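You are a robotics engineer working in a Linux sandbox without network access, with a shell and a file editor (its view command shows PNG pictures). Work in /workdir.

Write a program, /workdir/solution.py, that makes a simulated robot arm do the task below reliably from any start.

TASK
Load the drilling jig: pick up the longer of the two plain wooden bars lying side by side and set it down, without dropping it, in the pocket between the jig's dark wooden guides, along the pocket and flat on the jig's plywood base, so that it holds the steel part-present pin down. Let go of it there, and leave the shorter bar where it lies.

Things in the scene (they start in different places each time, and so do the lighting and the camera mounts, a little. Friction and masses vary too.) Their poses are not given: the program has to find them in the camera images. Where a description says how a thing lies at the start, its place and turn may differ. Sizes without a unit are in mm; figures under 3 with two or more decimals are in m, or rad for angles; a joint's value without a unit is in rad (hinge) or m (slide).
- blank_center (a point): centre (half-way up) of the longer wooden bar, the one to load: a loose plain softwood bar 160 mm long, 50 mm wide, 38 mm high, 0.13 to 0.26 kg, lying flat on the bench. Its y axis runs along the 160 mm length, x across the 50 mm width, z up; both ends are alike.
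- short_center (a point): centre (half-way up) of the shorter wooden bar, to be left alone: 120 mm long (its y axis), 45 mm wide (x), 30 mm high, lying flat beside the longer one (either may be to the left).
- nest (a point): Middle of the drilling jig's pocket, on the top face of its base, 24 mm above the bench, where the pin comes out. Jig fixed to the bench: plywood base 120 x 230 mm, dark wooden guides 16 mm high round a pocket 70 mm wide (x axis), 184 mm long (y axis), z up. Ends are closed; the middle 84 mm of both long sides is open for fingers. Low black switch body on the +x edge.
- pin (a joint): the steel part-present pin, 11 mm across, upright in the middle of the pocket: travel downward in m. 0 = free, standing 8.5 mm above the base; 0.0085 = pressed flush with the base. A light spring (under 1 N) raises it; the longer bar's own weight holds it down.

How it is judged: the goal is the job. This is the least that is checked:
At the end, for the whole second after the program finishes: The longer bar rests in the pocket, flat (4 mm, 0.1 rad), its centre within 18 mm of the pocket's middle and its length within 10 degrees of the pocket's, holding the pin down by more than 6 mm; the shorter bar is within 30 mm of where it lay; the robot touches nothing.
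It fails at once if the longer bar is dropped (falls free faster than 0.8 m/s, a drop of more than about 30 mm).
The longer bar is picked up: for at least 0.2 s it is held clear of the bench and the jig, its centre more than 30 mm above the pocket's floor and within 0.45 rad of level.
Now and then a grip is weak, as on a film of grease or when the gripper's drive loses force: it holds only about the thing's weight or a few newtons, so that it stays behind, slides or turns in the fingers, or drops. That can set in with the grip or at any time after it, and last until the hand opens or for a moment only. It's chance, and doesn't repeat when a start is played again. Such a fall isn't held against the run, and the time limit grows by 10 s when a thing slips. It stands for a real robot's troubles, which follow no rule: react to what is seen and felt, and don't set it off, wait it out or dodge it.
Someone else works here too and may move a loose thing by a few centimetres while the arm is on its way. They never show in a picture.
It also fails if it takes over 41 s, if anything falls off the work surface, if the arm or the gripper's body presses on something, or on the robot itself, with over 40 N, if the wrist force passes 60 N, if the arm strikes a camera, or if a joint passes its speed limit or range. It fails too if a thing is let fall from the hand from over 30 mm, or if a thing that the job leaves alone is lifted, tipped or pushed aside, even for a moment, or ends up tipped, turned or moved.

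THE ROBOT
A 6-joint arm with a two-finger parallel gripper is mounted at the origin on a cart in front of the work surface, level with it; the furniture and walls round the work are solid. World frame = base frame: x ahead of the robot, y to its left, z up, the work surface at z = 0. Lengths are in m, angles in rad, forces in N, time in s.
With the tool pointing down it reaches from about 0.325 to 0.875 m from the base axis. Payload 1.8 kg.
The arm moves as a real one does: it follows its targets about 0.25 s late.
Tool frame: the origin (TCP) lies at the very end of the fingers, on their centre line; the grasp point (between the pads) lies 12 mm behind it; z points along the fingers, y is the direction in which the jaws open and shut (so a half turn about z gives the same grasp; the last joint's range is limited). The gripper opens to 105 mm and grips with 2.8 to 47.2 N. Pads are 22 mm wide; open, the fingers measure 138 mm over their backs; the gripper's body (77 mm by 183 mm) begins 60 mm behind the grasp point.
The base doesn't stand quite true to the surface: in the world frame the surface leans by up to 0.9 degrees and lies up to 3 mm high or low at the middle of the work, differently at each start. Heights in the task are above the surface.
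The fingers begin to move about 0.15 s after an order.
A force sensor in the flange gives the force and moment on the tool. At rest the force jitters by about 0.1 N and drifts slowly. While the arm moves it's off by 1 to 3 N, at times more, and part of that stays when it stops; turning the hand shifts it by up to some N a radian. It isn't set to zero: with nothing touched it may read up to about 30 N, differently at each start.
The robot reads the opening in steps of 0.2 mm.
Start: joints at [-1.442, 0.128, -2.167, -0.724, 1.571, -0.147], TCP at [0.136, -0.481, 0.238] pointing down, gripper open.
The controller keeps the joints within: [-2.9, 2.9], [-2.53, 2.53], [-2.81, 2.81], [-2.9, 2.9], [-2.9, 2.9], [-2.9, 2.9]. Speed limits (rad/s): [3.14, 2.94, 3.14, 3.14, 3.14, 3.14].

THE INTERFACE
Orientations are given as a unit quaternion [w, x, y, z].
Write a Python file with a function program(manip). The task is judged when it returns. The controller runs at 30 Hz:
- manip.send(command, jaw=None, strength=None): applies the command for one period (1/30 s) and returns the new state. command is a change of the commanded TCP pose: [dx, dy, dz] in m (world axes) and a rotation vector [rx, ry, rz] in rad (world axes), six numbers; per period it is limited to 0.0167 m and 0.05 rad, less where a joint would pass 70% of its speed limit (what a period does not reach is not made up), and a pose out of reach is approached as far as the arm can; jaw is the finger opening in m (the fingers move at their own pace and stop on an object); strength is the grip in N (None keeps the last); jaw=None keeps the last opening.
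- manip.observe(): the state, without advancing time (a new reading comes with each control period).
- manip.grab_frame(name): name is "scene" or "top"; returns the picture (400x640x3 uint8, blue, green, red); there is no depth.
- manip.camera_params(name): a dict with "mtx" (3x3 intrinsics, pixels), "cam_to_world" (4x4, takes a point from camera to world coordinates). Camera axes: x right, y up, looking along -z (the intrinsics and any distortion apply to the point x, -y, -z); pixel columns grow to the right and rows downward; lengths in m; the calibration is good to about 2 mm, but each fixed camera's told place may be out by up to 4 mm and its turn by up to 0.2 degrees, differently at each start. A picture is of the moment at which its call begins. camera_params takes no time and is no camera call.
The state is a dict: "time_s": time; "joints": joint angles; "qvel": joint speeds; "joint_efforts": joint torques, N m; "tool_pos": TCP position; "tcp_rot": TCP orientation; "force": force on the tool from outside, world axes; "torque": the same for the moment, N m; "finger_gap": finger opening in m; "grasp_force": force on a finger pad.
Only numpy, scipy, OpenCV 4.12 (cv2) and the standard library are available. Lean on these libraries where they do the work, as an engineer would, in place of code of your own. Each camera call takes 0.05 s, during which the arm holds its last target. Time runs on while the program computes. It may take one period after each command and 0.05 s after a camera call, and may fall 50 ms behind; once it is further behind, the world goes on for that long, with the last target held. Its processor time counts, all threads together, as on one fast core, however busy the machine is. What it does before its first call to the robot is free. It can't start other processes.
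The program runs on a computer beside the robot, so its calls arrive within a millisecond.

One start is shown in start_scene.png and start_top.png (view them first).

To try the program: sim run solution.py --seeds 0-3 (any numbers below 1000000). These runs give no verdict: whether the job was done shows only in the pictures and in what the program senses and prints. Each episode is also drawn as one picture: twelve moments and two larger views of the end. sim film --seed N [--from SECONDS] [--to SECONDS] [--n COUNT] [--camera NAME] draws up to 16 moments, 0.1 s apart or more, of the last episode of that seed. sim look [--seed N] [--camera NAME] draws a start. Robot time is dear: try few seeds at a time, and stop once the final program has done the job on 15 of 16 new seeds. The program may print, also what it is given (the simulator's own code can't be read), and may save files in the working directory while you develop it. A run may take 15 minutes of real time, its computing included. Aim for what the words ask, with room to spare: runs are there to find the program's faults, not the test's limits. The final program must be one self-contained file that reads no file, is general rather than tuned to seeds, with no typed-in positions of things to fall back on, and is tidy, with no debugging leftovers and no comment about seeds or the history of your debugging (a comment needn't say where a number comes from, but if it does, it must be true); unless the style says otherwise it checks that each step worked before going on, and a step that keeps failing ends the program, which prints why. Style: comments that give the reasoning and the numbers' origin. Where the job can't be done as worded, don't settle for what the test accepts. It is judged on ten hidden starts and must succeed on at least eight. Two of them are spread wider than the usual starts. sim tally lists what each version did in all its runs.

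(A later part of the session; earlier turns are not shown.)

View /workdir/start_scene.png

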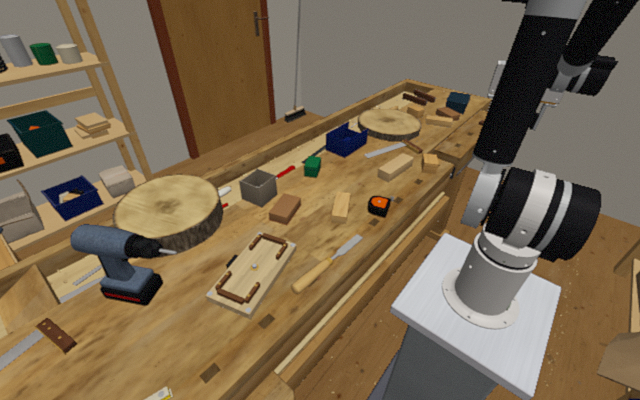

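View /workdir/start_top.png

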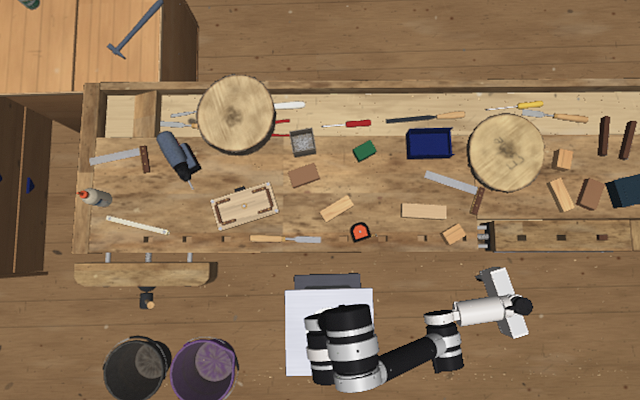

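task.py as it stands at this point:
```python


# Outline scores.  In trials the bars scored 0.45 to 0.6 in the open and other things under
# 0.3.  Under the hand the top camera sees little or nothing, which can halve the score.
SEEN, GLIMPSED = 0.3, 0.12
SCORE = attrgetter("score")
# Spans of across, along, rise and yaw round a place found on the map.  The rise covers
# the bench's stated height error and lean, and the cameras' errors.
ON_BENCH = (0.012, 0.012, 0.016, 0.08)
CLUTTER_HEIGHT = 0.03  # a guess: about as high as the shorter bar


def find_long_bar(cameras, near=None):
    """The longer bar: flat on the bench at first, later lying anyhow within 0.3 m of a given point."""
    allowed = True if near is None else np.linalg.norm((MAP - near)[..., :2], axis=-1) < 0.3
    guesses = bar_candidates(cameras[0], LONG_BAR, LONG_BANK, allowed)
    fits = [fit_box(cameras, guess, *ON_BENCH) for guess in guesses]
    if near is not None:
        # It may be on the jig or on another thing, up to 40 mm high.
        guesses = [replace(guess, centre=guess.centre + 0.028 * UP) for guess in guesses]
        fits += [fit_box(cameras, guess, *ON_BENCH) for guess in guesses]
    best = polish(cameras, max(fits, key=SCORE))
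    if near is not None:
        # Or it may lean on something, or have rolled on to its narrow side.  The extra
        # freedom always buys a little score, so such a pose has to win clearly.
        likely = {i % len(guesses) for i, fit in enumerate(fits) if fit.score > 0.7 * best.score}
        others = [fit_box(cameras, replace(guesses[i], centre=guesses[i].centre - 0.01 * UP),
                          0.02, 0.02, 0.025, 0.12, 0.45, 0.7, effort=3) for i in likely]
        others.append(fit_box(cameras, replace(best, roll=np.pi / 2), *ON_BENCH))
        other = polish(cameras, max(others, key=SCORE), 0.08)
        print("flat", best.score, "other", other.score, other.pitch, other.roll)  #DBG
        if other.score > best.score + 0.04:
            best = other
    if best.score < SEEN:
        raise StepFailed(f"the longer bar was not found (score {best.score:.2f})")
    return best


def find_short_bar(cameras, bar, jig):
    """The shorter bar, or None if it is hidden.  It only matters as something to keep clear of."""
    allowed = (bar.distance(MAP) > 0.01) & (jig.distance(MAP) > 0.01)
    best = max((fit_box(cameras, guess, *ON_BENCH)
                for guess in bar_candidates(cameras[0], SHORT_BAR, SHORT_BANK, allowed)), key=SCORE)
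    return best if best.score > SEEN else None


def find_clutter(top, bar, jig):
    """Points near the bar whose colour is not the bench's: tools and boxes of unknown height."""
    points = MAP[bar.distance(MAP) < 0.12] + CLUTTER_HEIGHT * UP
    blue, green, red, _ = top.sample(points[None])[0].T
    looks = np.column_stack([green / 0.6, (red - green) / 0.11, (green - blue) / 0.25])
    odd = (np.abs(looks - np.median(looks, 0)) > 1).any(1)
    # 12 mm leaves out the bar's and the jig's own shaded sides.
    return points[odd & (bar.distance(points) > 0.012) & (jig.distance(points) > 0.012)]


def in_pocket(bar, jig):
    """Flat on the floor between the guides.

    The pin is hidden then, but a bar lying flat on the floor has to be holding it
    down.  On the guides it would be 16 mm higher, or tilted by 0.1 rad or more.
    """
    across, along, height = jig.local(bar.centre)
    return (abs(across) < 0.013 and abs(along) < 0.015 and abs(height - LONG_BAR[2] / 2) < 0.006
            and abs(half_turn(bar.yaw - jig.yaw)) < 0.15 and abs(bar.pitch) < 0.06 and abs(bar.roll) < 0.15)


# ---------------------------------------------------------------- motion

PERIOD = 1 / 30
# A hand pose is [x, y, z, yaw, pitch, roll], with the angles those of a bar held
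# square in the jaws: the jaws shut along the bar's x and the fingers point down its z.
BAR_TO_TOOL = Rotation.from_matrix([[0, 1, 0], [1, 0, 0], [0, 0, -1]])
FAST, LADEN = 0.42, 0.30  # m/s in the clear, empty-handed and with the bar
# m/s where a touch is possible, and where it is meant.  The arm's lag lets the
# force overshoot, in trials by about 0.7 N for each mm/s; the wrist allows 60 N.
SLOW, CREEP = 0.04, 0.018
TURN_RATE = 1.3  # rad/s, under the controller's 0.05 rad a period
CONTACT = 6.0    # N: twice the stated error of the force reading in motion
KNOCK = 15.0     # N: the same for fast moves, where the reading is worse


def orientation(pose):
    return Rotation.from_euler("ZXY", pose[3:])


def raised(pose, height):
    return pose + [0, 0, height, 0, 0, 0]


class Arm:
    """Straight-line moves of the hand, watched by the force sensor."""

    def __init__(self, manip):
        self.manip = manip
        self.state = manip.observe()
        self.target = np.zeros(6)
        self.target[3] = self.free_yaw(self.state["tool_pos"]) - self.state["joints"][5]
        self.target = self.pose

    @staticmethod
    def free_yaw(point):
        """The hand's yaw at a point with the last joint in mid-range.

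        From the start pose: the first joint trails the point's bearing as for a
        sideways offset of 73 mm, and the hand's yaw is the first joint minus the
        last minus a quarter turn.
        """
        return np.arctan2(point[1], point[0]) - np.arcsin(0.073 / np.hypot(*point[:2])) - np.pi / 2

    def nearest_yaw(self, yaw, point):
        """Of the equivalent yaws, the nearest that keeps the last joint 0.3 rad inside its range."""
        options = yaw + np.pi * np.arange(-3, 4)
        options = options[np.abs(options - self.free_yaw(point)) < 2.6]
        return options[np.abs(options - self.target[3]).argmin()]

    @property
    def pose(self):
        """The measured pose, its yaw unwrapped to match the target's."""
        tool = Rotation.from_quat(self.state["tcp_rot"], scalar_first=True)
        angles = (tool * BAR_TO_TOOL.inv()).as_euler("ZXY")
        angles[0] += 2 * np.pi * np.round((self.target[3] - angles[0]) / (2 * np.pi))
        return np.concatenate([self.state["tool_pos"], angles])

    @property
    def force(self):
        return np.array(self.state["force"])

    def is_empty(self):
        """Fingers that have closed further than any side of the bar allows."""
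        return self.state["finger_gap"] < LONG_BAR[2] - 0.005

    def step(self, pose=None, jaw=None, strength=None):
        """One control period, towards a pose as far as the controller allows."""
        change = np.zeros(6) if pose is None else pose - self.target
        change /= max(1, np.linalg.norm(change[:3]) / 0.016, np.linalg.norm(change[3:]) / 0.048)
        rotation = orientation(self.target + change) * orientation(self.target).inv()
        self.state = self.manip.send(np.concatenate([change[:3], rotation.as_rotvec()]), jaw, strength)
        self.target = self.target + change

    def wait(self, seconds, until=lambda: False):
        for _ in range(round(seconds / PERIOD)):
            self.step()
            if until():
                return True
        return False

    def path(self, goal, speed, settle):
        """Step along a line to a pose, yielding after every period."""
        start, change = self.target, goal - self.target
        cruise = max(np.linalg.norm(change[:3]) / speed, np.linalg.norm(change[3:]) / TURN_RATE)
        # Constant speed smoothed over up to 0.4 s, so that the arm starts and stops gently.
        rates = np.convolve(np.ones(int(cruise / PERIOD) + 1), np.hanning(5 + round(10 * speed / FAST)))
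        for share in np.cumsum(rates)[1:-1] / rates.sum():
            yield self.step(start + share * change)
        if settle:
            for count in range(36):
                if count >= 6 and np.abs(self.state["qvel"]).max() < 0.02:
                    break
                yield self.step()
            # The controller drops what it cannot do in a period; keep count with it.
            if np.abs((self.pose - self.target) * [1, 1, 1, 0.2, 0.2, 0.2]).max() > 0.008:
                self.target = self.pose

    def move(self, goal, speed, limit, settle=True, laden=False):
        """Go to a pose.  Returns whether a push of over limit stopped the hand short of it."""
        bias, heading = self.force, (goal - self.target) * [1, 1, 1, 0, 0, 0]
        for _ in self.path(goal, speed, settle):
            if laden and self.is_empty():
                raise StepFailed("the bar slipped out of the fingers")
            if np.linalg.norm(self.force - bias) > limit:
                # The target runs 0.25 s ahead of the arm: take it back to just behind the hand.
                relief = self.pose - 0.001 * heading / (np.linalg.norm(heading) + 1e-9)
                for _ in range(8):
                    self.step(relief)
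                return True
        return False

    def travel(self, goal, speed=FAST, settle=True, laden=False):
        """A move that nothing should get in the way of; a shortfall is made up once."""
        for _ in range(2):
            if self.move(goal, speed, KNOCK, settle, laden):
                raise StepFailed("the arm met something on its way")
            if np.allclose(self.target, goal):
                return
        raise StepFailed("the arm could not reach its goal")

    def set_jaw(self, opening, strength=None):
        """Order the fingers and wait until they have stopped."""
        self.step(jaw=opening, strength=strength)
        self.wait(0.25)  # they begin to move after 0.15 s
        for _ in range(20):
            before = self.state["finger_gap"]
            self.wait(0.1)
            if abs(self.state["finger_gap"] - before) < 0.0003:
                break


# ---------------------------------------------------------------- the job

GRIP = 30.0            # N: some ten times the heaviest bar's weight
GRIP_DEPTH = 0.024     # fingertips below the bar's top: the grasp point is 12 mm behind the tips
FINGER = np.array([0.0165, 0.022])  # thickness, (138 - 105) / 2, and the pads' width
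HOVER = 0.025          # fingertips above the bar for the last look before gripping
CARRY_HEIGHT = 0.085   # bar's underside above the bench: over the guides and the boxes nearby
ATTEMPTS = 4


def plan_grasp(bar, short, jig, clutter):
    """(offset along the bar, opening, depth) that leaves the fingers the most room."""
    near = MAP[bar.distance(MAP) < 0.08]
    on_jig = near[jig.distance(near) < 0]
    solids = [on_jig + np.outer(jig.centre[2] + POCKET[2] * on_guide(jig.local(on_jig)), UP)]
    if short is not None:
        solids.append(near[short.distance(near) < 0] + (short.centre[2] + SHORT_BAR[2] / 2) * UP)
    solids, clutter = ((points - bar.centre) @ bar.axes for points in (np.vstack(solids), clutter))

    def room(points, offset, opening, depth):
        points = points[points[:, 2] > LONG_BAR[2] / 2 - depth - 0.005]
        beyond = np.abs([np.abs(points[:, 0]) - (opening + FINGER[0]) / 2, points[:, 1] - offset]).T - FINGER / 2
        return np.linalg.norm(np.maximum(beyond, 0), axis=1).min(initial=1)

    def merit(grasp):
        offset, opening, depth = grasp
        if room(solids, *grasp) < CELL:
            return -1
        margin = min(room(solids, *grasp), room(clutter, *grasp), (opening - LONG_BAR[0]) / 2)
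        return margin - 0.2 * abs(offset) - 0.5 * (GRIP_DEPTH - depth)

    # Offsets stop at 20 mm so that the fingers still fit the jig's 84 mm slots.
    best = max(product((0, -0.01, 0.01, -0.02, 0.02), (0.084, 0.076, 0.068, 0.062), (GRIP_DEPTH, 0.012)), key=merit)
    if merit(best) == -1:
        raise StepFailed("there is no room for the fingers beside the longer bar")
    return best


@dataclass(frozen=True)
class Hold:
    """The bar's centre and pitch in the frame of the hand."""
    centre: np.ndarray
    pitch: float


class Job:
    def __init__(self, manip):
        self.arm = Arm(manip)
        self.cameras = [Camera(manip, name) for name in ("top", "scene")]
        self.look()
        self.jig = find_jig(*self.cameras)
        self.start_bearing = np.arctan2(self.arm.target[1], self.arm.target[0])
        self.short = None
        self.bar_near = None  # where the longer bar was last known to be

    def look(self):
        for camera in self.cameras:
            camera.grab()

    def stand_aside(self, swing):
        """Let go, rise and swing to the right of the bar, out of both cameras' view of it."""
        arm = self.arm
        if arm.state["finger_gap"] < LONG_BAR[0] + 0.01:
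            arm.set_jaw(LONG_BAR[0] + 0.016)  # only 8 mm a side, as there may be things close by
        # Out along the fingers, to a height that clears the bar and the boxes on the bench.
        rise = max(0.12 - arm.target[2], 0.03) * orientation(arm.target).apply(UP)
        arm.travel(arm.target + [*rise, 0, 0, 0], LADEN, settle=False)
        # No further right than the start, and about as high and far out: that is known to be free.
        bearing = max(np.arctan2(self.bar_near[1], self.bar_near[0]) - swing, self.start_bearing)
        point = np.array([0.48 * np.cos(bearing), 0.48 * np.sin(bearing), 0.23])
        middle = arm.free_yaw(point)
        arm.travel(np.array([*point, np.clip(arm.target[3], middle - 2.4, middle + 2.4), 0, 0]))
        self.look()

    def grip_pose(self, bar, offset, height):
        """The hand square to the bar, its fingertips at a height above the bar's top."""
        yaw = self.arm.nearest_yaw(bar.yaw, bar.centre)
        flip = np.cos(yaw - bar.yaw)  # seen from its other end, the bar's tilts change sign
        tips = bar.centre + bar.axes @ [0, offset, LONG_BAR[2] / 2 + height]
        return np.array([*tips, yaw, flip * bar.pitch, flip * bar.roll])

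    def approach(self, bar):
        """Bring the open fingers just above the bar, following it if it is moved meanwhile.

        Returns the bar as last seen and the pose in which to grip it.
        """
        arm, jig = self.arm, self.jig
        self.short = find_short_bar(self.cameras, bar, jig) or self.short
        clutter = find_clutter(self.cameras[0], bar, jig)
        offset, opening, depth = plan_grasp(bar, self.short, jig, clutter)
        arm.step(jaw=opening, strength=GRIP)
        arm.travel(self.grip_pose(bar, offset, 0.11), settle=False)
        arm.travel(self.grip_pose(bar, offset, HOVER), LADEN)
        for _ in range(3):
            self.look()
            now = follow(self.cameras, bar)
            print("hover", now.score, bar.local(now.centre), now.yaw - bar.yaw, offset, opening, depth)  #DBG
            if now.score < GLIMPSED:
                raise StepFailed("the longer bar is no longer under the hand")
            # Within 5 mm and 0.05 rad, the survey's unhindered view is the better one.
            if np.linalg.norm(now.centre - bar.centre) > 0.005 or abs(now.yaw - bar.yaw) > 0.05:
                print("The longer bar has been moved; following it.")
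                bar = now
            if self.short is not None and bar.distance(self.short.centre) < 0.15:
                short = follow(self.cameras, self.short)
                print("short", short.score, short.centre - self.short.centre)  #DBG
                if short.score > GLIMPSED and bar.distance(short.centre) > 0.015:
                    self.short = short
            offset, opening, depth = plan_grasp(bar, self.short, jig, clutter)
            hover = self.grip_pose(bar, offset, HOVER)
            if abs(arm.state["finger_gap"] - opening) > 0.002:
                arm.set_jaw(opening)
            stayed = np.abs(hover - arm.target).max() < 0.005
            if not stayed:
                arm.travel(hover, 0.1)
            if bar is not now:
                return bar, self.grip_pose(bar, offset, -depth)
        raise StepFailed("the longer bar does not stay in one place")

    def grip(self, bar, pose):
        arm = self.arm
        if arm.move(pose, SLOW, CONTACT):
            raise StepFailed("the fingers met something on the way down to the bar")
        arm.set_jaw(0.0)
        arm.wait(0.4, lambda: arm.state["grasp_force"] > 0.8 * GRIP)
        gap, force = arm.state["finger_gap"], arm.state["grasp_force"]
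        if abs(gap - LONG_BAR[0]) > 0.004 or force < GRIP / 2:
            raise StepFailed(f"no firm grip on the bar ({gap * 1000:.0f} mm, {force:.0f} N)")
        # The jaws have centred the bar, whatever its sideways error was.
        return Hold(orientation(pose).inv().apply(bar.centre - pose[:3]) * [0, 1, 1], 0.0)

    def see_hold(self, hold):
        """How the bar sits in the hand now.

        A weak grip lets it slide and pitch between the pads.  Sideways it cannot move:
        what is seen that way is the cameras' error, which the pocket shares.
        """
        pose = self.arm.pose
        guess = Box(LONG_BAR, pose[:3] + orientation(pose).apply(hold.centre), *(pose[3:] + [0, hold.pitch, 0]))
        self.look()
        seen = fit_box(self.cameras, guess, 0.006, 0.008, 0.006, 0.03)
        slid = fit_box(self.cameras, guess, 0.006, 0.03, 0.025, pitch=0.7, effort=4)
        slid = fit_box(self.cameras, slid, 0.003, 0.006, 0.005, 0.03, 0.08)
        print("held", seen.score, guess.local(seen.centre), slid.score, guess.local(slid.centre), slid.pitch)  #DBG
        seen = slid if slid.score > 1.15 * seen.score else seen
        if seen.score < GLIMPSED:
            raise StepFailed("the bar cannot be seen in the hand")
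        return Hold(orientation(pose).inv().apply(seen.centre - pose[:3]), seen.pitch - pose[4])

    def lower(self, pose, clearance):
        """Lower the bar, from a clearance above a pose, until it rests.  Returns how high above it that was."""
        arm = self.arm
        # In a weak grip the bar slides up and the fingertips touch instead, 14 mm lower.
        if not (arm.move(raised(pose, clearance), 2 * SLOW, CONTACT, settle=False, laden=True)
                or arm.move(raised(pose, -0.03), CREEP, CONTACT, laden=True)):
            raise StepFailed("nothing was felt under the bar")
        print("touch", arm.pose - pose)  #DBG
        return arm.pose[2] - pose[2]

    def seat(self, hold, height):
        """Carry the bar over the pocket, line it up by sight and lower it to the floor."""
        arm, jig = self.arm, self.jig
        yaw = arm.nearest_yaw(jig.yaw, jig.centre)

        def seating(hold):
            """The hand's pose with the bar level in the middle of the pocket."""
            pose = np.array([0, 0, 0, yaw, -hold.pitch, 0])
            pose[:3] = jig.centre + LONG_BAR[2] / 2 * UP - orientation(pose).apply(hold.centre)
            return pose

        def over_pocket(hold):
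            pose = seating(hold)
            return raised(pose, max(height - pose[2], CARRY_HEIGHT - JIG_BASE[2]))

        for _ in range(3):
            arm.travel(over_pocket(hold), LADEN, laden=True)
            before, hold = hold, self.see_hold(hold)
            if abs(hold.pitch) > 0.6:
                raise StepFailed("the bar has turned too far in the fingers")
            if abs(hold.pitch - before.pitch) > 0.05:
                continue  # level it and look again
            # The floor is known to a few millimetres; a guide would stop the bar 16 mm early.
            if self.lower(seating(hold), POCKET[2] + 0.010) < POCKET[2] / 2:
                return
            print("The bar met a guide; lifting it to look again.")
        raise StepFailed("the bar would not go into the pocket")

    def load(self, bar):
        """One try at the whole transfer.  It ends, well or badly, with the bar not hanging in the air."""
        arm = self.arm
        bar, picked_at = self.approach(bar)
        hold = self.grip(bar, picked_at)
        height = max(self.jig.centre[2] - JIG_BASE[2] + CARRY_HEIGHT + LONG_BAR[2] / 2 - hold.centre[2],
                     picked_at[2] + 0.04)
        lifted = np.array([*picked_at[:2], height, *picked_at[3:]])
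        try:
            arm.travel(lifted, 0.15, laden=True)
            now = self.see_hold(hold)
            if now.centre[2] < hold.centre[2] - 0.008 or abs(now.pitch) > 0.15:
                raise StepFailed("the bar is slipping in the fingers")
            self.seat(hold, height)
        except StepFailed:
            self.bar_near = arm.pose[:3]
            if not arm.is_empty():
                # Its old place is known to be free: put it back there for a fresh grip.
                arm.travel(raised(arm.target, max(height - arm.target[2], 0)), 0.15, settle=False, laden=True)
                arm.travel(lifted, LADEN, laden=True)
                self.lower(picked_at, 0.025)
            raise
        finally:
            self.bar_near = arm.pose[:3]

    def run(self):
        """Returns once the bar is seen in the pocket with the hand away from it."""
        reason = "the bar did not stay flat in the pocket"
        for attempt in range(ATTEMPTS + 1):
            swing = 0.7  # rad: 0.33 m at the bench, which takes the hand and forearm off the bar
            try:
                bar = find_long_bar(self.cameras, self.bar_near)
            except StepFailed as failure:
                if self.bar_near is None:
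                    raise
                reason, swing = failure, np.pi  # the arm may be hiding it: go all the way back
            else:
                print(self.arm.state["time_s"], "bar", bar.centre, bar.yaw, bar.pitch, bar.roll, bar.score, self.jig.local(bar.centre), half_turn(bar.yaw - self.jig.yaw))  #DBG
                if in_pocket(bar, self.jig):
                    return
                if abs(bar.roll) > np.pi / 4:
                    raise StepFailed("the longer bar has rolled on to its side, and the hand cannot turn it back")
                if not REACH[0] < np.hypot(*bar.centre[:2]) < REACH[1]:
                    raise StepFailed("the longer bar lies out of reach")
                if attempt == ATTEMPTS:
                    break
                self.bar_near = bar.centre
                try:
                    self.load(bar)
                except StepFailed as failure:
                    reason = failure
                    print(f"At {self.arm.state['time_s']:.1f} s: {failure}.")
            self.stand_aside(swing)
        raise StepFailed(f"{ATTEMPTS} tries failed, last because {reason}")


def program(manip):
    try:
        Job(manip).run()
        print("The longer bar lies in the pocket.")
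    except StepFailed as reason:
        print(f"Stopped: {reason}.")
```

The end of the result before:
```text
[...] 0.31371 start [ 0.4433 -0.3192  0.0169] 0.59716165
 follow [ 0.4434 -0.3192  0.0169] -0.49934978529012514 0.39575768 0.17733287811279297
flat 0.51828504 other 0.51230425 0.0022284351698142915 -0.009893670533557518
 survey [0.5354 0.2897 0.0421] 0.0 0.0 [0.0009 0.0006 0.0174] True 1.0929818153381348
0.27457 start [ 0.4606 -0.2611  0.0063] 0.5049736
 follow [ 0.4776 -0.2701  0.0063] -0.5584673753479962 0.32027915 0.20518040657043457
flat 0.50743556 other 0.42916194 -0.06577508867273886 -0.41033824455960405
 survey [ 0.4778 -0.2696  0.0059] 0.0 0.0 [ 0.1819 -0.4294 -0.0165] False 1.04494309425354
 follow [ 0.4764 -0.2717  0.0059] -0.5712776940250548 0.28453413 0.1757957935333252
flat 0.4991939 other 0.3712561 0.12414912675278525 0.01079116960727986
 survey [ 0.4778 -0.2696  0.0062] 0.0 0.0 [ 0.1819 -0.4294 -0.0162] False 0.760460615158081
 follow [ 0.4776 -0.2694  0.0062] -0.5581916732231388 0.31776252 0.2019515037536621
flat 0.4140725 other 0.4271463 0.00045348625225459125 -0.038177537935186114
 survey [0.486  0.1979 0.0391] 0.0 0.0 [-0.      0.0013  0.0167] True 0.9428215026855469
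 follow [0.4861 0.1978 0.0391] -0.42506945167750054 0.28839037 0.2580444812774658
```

```bash
cd /workdir; python3 - <<'E'
t=open('task.py').read()
def rep(a,b):
    global t
    assert a in t,a
    t=t.replace(a,b)
rep("about 0.7 N for","about 1.2 N for")
rep("SLOW, CREEP = 0.04, 0.018","SLOW, CREEP = 0.03, 0.015")
rep("GRIP = 30.0            # N: some ten times the heaviest bar's weight\n","GRIP = 25.0            # N: about ten times the heaviest bar's weight\nLOOSE_GRIP = 5.0       # N: lets a bar that rests on one end swing down flat\n")
rep("HOVER = 0.025 ","HOVER = 0.020 ")
rep('''            if np.linalg.norm(now.centre - bar.centre) > 0.005 or abs(now.yaw - bar.yaw) > 0.05:
''','''            moved = np.linalg.norm(now.centre - bar.centre) > 0.005 or abs(now.yaw - bar.yaw) > 0.05
            if moved:
''')
rep('''            stayed = np.abs(hover - arm.target).max() < 0.005
            if not stayed:
                arm.travel(hover, 0.1)
            if bar is not now:
''','''            if not np.allclose(hover, arm.target):
                arm.travel(hover, 0.1)
            if not moved:
''')
a=t.index("    def load(");b=t.index("    def run(")
t=t[:a]+'''    def put_back(self, picked_at, lifted):
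        """Return the bar to where it lay, the one place known to be free, for a fresh grip."""
        arm = self.arm
        if arm.target[2] < lifted[2] - 0.005:
            arm.travel(raised(arm.target, lifted[2] - arm.target[2]), LIFT, settle=False, laden=True)
        arm.travel(lifted, LADEN, laden=True)
        if self.lower(picked_at, 0.025) > 0.005:
            # It has touched early, perhaps with one end only.
            arm.set_jaw(0.0, LOOSE_GRIP)
            arm.move(picked_at, SLOW, CONTACT)

    def load(self, bar):
        """One try at the whole transfer, up to the bar resting in the pocket, still gripped."""
        arm = self.arm
        bar, picked_at = self.approach(bar)
        hold = self.grip(bar, picked_at)
        height = self.jig.centre[2] - JIG_BASE[2] + CARRY_HEIGHT + LONG_BAR[2] / 2 - hold.centre[2]
        lifted = raised(picked_at, max(height - picked_at[2], 0.04))
        try:
            self.in_air = True
            arm.travel(lifted, LIFT, laden=True)
            now = self.see_hold(hold)
            # Limits well above what the pictures' errors give with a firm grip.
            if now.centre[2] < hold.centre[2] - 0.008 or abs(now.pitch) > 0.15:
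                raise StepFailed("the bar is slipping in the fingers")
            self.seat(hold, lifted[2])
        except StepFailed:
            if not arm.is_empty():
                self.put_back(picked_at, lifted)
                self.in_air = False
            raise
        else:
            self.in_air = False
        finally:
            self.bar_near = arm.pose[:3]

'''+t[b:]
rep('''                    reason = failure
                    print(''','''                    if self.in_air and not self.arm.is_empty():
                        raise  # opening the fingers now would drop it
                    reason, self.in_air = failure, False
                    print(''')
rep("        self.short = None\n","        self.in_air = False\n        self.short = None\n")
rep("FAST, LADEN = 0.42, 0.30  # m/s in the clear, empty-handed and with the bar","FAST, LADEN, LIFT = 0.42, 0.30, 0.15  # m/s in the clear: empty-handed, with the bar, lifting it")
open('task.py','w').write(t)
E
cat vision.py task.py wrap.txt > dev.py; time sim run dev.py --seeds 2-7
```

```text
seed 2: ran (20.24 s, 2.94 s of it while the program computed)
  peaks (forces smoothed over 0.04 s; joint_speed as a share of its limit): {'wrist_N': 14.36, 'joint_speed': 0.54}; upsets: ['blank was moved 19 mm at 3.0 s']
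  printed:
    0.0 bar [ 0.4606 -0.2611  0.0063] -0.5569882601853616 0.0 0.0 0.5049736 [ 0.1627 -0.4286 -0.0161] -0.13999646719729597
    hover 0.31920132 [0.0191 0.0012 0.    ] -0.005098790364703509 0 0.084 0.024
    The longer bar has been moved; following it.
    short 0.46122676 [-0.     -0.0001  0.    ]
    hover 0.32569855 [-0.0003  0.0007  0.    ] 0.00199875871943056 0 0.084 0.024
    short 0.4617437 [0.0001 0.0006 0.    ]
    held 0.27091402 [-0.0007  0.0008 -0.0009] 0.2717121 [-0.0008  0.0007 -0.0011] -0.0020894970497756394
    held 0.21562958 [-0.0003 -0.0038  0.0044] 0.22660115 [ 0.0009 -0.0041  0.0058] -0.024006809343169903
    touch [ 0.0001 -0.0005 -0.0008 -0.      0.0005  0.0011]
    flat 0.42094618 other 0.4213952 0.003183922512655335 -0.006026109632258202
    18.1417 bar [0.4845 0.1949 0.0387] -0.4126655520448529 0.0 0.0 0.42094618 [-0.0002 -0.002   0.0163] 0.004326240943212767
    The longer bar lies in the pocket.
    r_0.27457
seed 3: ran (9.1 s, 2.03 s of it while the program computed)
  peaks (forces smoothed over 0.04 s; joint_speed as a share of its limit): {'wrist_N': 41.54, 'joint_speed': 0.65}; upsets: ['blank was moved 25 mm at 2.8 s']
  printed:
    0.0 bar [ 0.4108 -0.1907  0.0141] -1.2489569495120132 0.0 0.0 0.599018 [-0.1316 -0.2541 -0.0092] -1.3277780619809523
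    hover 0.20905614 [0.0271 0.002  0.    ] 0.006103350464849999 0 0.084 0.024
    The longer bar has been moved; following it.
    short 0.56650317 [-0.0001 -0.0002  0.    ]
    hover 0.22325926 [ 0.     -0.0036  0.    ] -0.0135140346030993 0 0.084 0.024
    short 0.5639007 [0.0001 0.0003 0.    ]
    At 7.3 s: the fingers met something on the way down to the bar.
    Stopped: the arm met something on its way.
    r_0.27065
seed 4: ran (19.37 s, 2.4 s of it while the program computed)
  peaks (forces smoothed over 0.04 s; joint_speed as a share of its limit): {'wrist_N': 13.5, 'joint_speed': 0.42}
  printed:
    0.0 bar [ 0.491  -0.3361  0.0233] -0.2549736659021748 0.0 0.0 0.5488093 [ 0.2823 -0.5977 -0.0018] 0.16747655380869197
    hover 0.31980556 [-0.0008 -0.0001  0.    ] 0.00693434895564593 0.02 0.084 0.024
    held 0.32389176 [ 0.0038 -0.0003 -0.0016] 0.32363105 [ 0.004  -0.0003 -0.0015] 0.002632353202345925
    held 0.3280753 [-0.0002  0.0004 -0.0041] 0.32865098 [-0.0006  0.0004 -0.0045] 0.0072237676561975744
    touch [ 0.0004 -0.0004 -0.0015  0.     -0.0005  0.0016]
    flat 0.491441 other 0.49272648 -0.009013978143006635 -0.0035933068466476367
    17.45 bar [0.4771 0.3243 0.0441] -0.4056725838949058 0.0 0.0 0.491441 [-0.0011 -0.0011  0.019 ] 0.016777635815961034
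    The longer bar lies in the pocket.
    r_0.30952
seed 5: ran (18.9 s, 2.7 s of it while the program computed)
  peaks (forces smoothed over 0.04 s; joint_speed as a share of its limit): {'wrist_N': 21.63, 'joint_speed': 0.37}
  printed:
    0.0 bar [ 0.5615 -0.0025  0.0171] -0.057579699240188936 0.0 0.0 0.53142095 [ 0.1419 -0.1827 -0.0076] 0.16317857155332893
    hover 0.36541027 [-0.0003  0.0001  0.    ] -3.849230533115727e-05 0 0.084 0.024
    held 0.36126342 [-0.0027  0.0008 -0.0021] 0.3628784 [-0.0027  0.0008 -0.0028] -0.0031483892169515346
    held 0.2975448 [-0.0036 -0.0013 -0.0018] 0.29733828 [-0.0034 -0.0015 -0.0016] -0.004052110559845137
    touch [-0.     -0.0005 -0.0006  0.0002  0.0005  0.0021]
    flat 0.3467843 other 0.40873495 0.034347178598859496 -0.005727591453642066
    16.775 bar [0.4649 0.2068 0.0414] -0.21291546097336134 0.034347178598859496 -0.005727591453642066 0.40873495 [0.0018 0.0003 0.0168] 0.007842809820156393
    The longer bar lies in the pocket.
    r_0.26893
seed 6: ran (17.86 s, 1.82 s of it while the program computed)
  peaks (forces smoothed over 0.04 s; joint_speed as a share of its limit): {'wrist_N': 15.75, 'joint_speed': 0.39}
  printed:
    0.0 bar [ 0.5435 -0.0784  0.0187] -0.1366023941206507 0.0 0.0 0.5783423 [ 0.0718 -0.2761 -0.0063] -0.0122273885748454
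    hover 0.40443337 [-0.     -0.0006  0.    ] 0.001937926056671646 0 0.084 0.024
    short 0.41628015 [0.0002 0.0002 0.    ]
    held 0.35558435 [-0.0045 -0.0005 -0.0007] 0.3551845 [-0.0044 -0.0008 -0.0005] 0.005032508535171591
    held 0.318583 [-0.0035 -0.0012  0.0004] 0.32421416 [-0.0047 -0.0019 -0.0017] -0.014885654978113366
    touch [ 0.0001 -0.0004  0.0013  0.      0.0006  0.0023]
    flat 0.52002025 other 0.52926445 0.003435689449895547 -0.02461969456168531
    15.7333 bar [0.5074 0.2038 0.0436] -0.13212054111366325 0.0 0.0 0.52002025 [ 0.001  -0.0006  0.0186] -0.007745535567857953
    The longer bar lies in the pocket.
    r_0.29428
seed 7: ran (19.22 s, 1.46 s of it while the program computed)
  peaks (forces smoothed over 0.04 s; joint_speed as a share of its limit): {'wrist_N': 16.83, 'joint_speed': 0.42}
  printed:
    0.0 bar [ 0.4648 -0.3955  0.0121] 1.2473641676437104 0.0 0.0 0.50492585 [ 0.2737 -0.6843 -0.0125] 1.5269230707003656
    hover 0.1979075 [0.0009 0.0065 0.    ] -0.00010277485550092003 0 0.084 0.024
    The longer bar has been moved; following it.
    hover 0.20469442 [-0.0007 -0.0044  0.    ] -0.01345852521737334 0 0.084 0.024
    held 0.17306004 [ 0.0013  0.0037 -0.0006] 0.18115334 [ 0.0023  0.0037 -0.0011] 0.018271865004056833
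    held 0.2930798 [ 0.0003  0.0045 -0.0012] 0.2917854 [ 0.0008  0.0044 -0.0005] -0.00668503625226282
    touch [ 0.0017  0.0006  0.001   0.0003 -0.0035  0.0043]
    flat 0.5293032 other 0.54125965 0.01887783321839085 -0.012632030236135171
    17.1917 bar [0.3939 0.337  0.0418] -0.29995805747510496 0.0 0.0 0.5293032 [0.0035 0.0001 0.0172] -0.020399154418449417
    The longer bar lies in the pocket.
    r_0.28451
seed 2 drawn, picture: /workdir/pics/film_15_2.png
seed 3 drawn, picture: /workdir/pics/film_15_3.png
seed 4 drawn, picture: /workdir/pics/film_15_4.png
seed 5 drawn, picture: /workdir/pics/film_15_5.png
seed 6 drawn, picture: /workdir/pics/film_15_6.png
seed 7 drawn, picture: /workdir/pics/film_15_7.png
6 run

real	1m32.630s
user	0m0.056s
sys	0m0.012s
```

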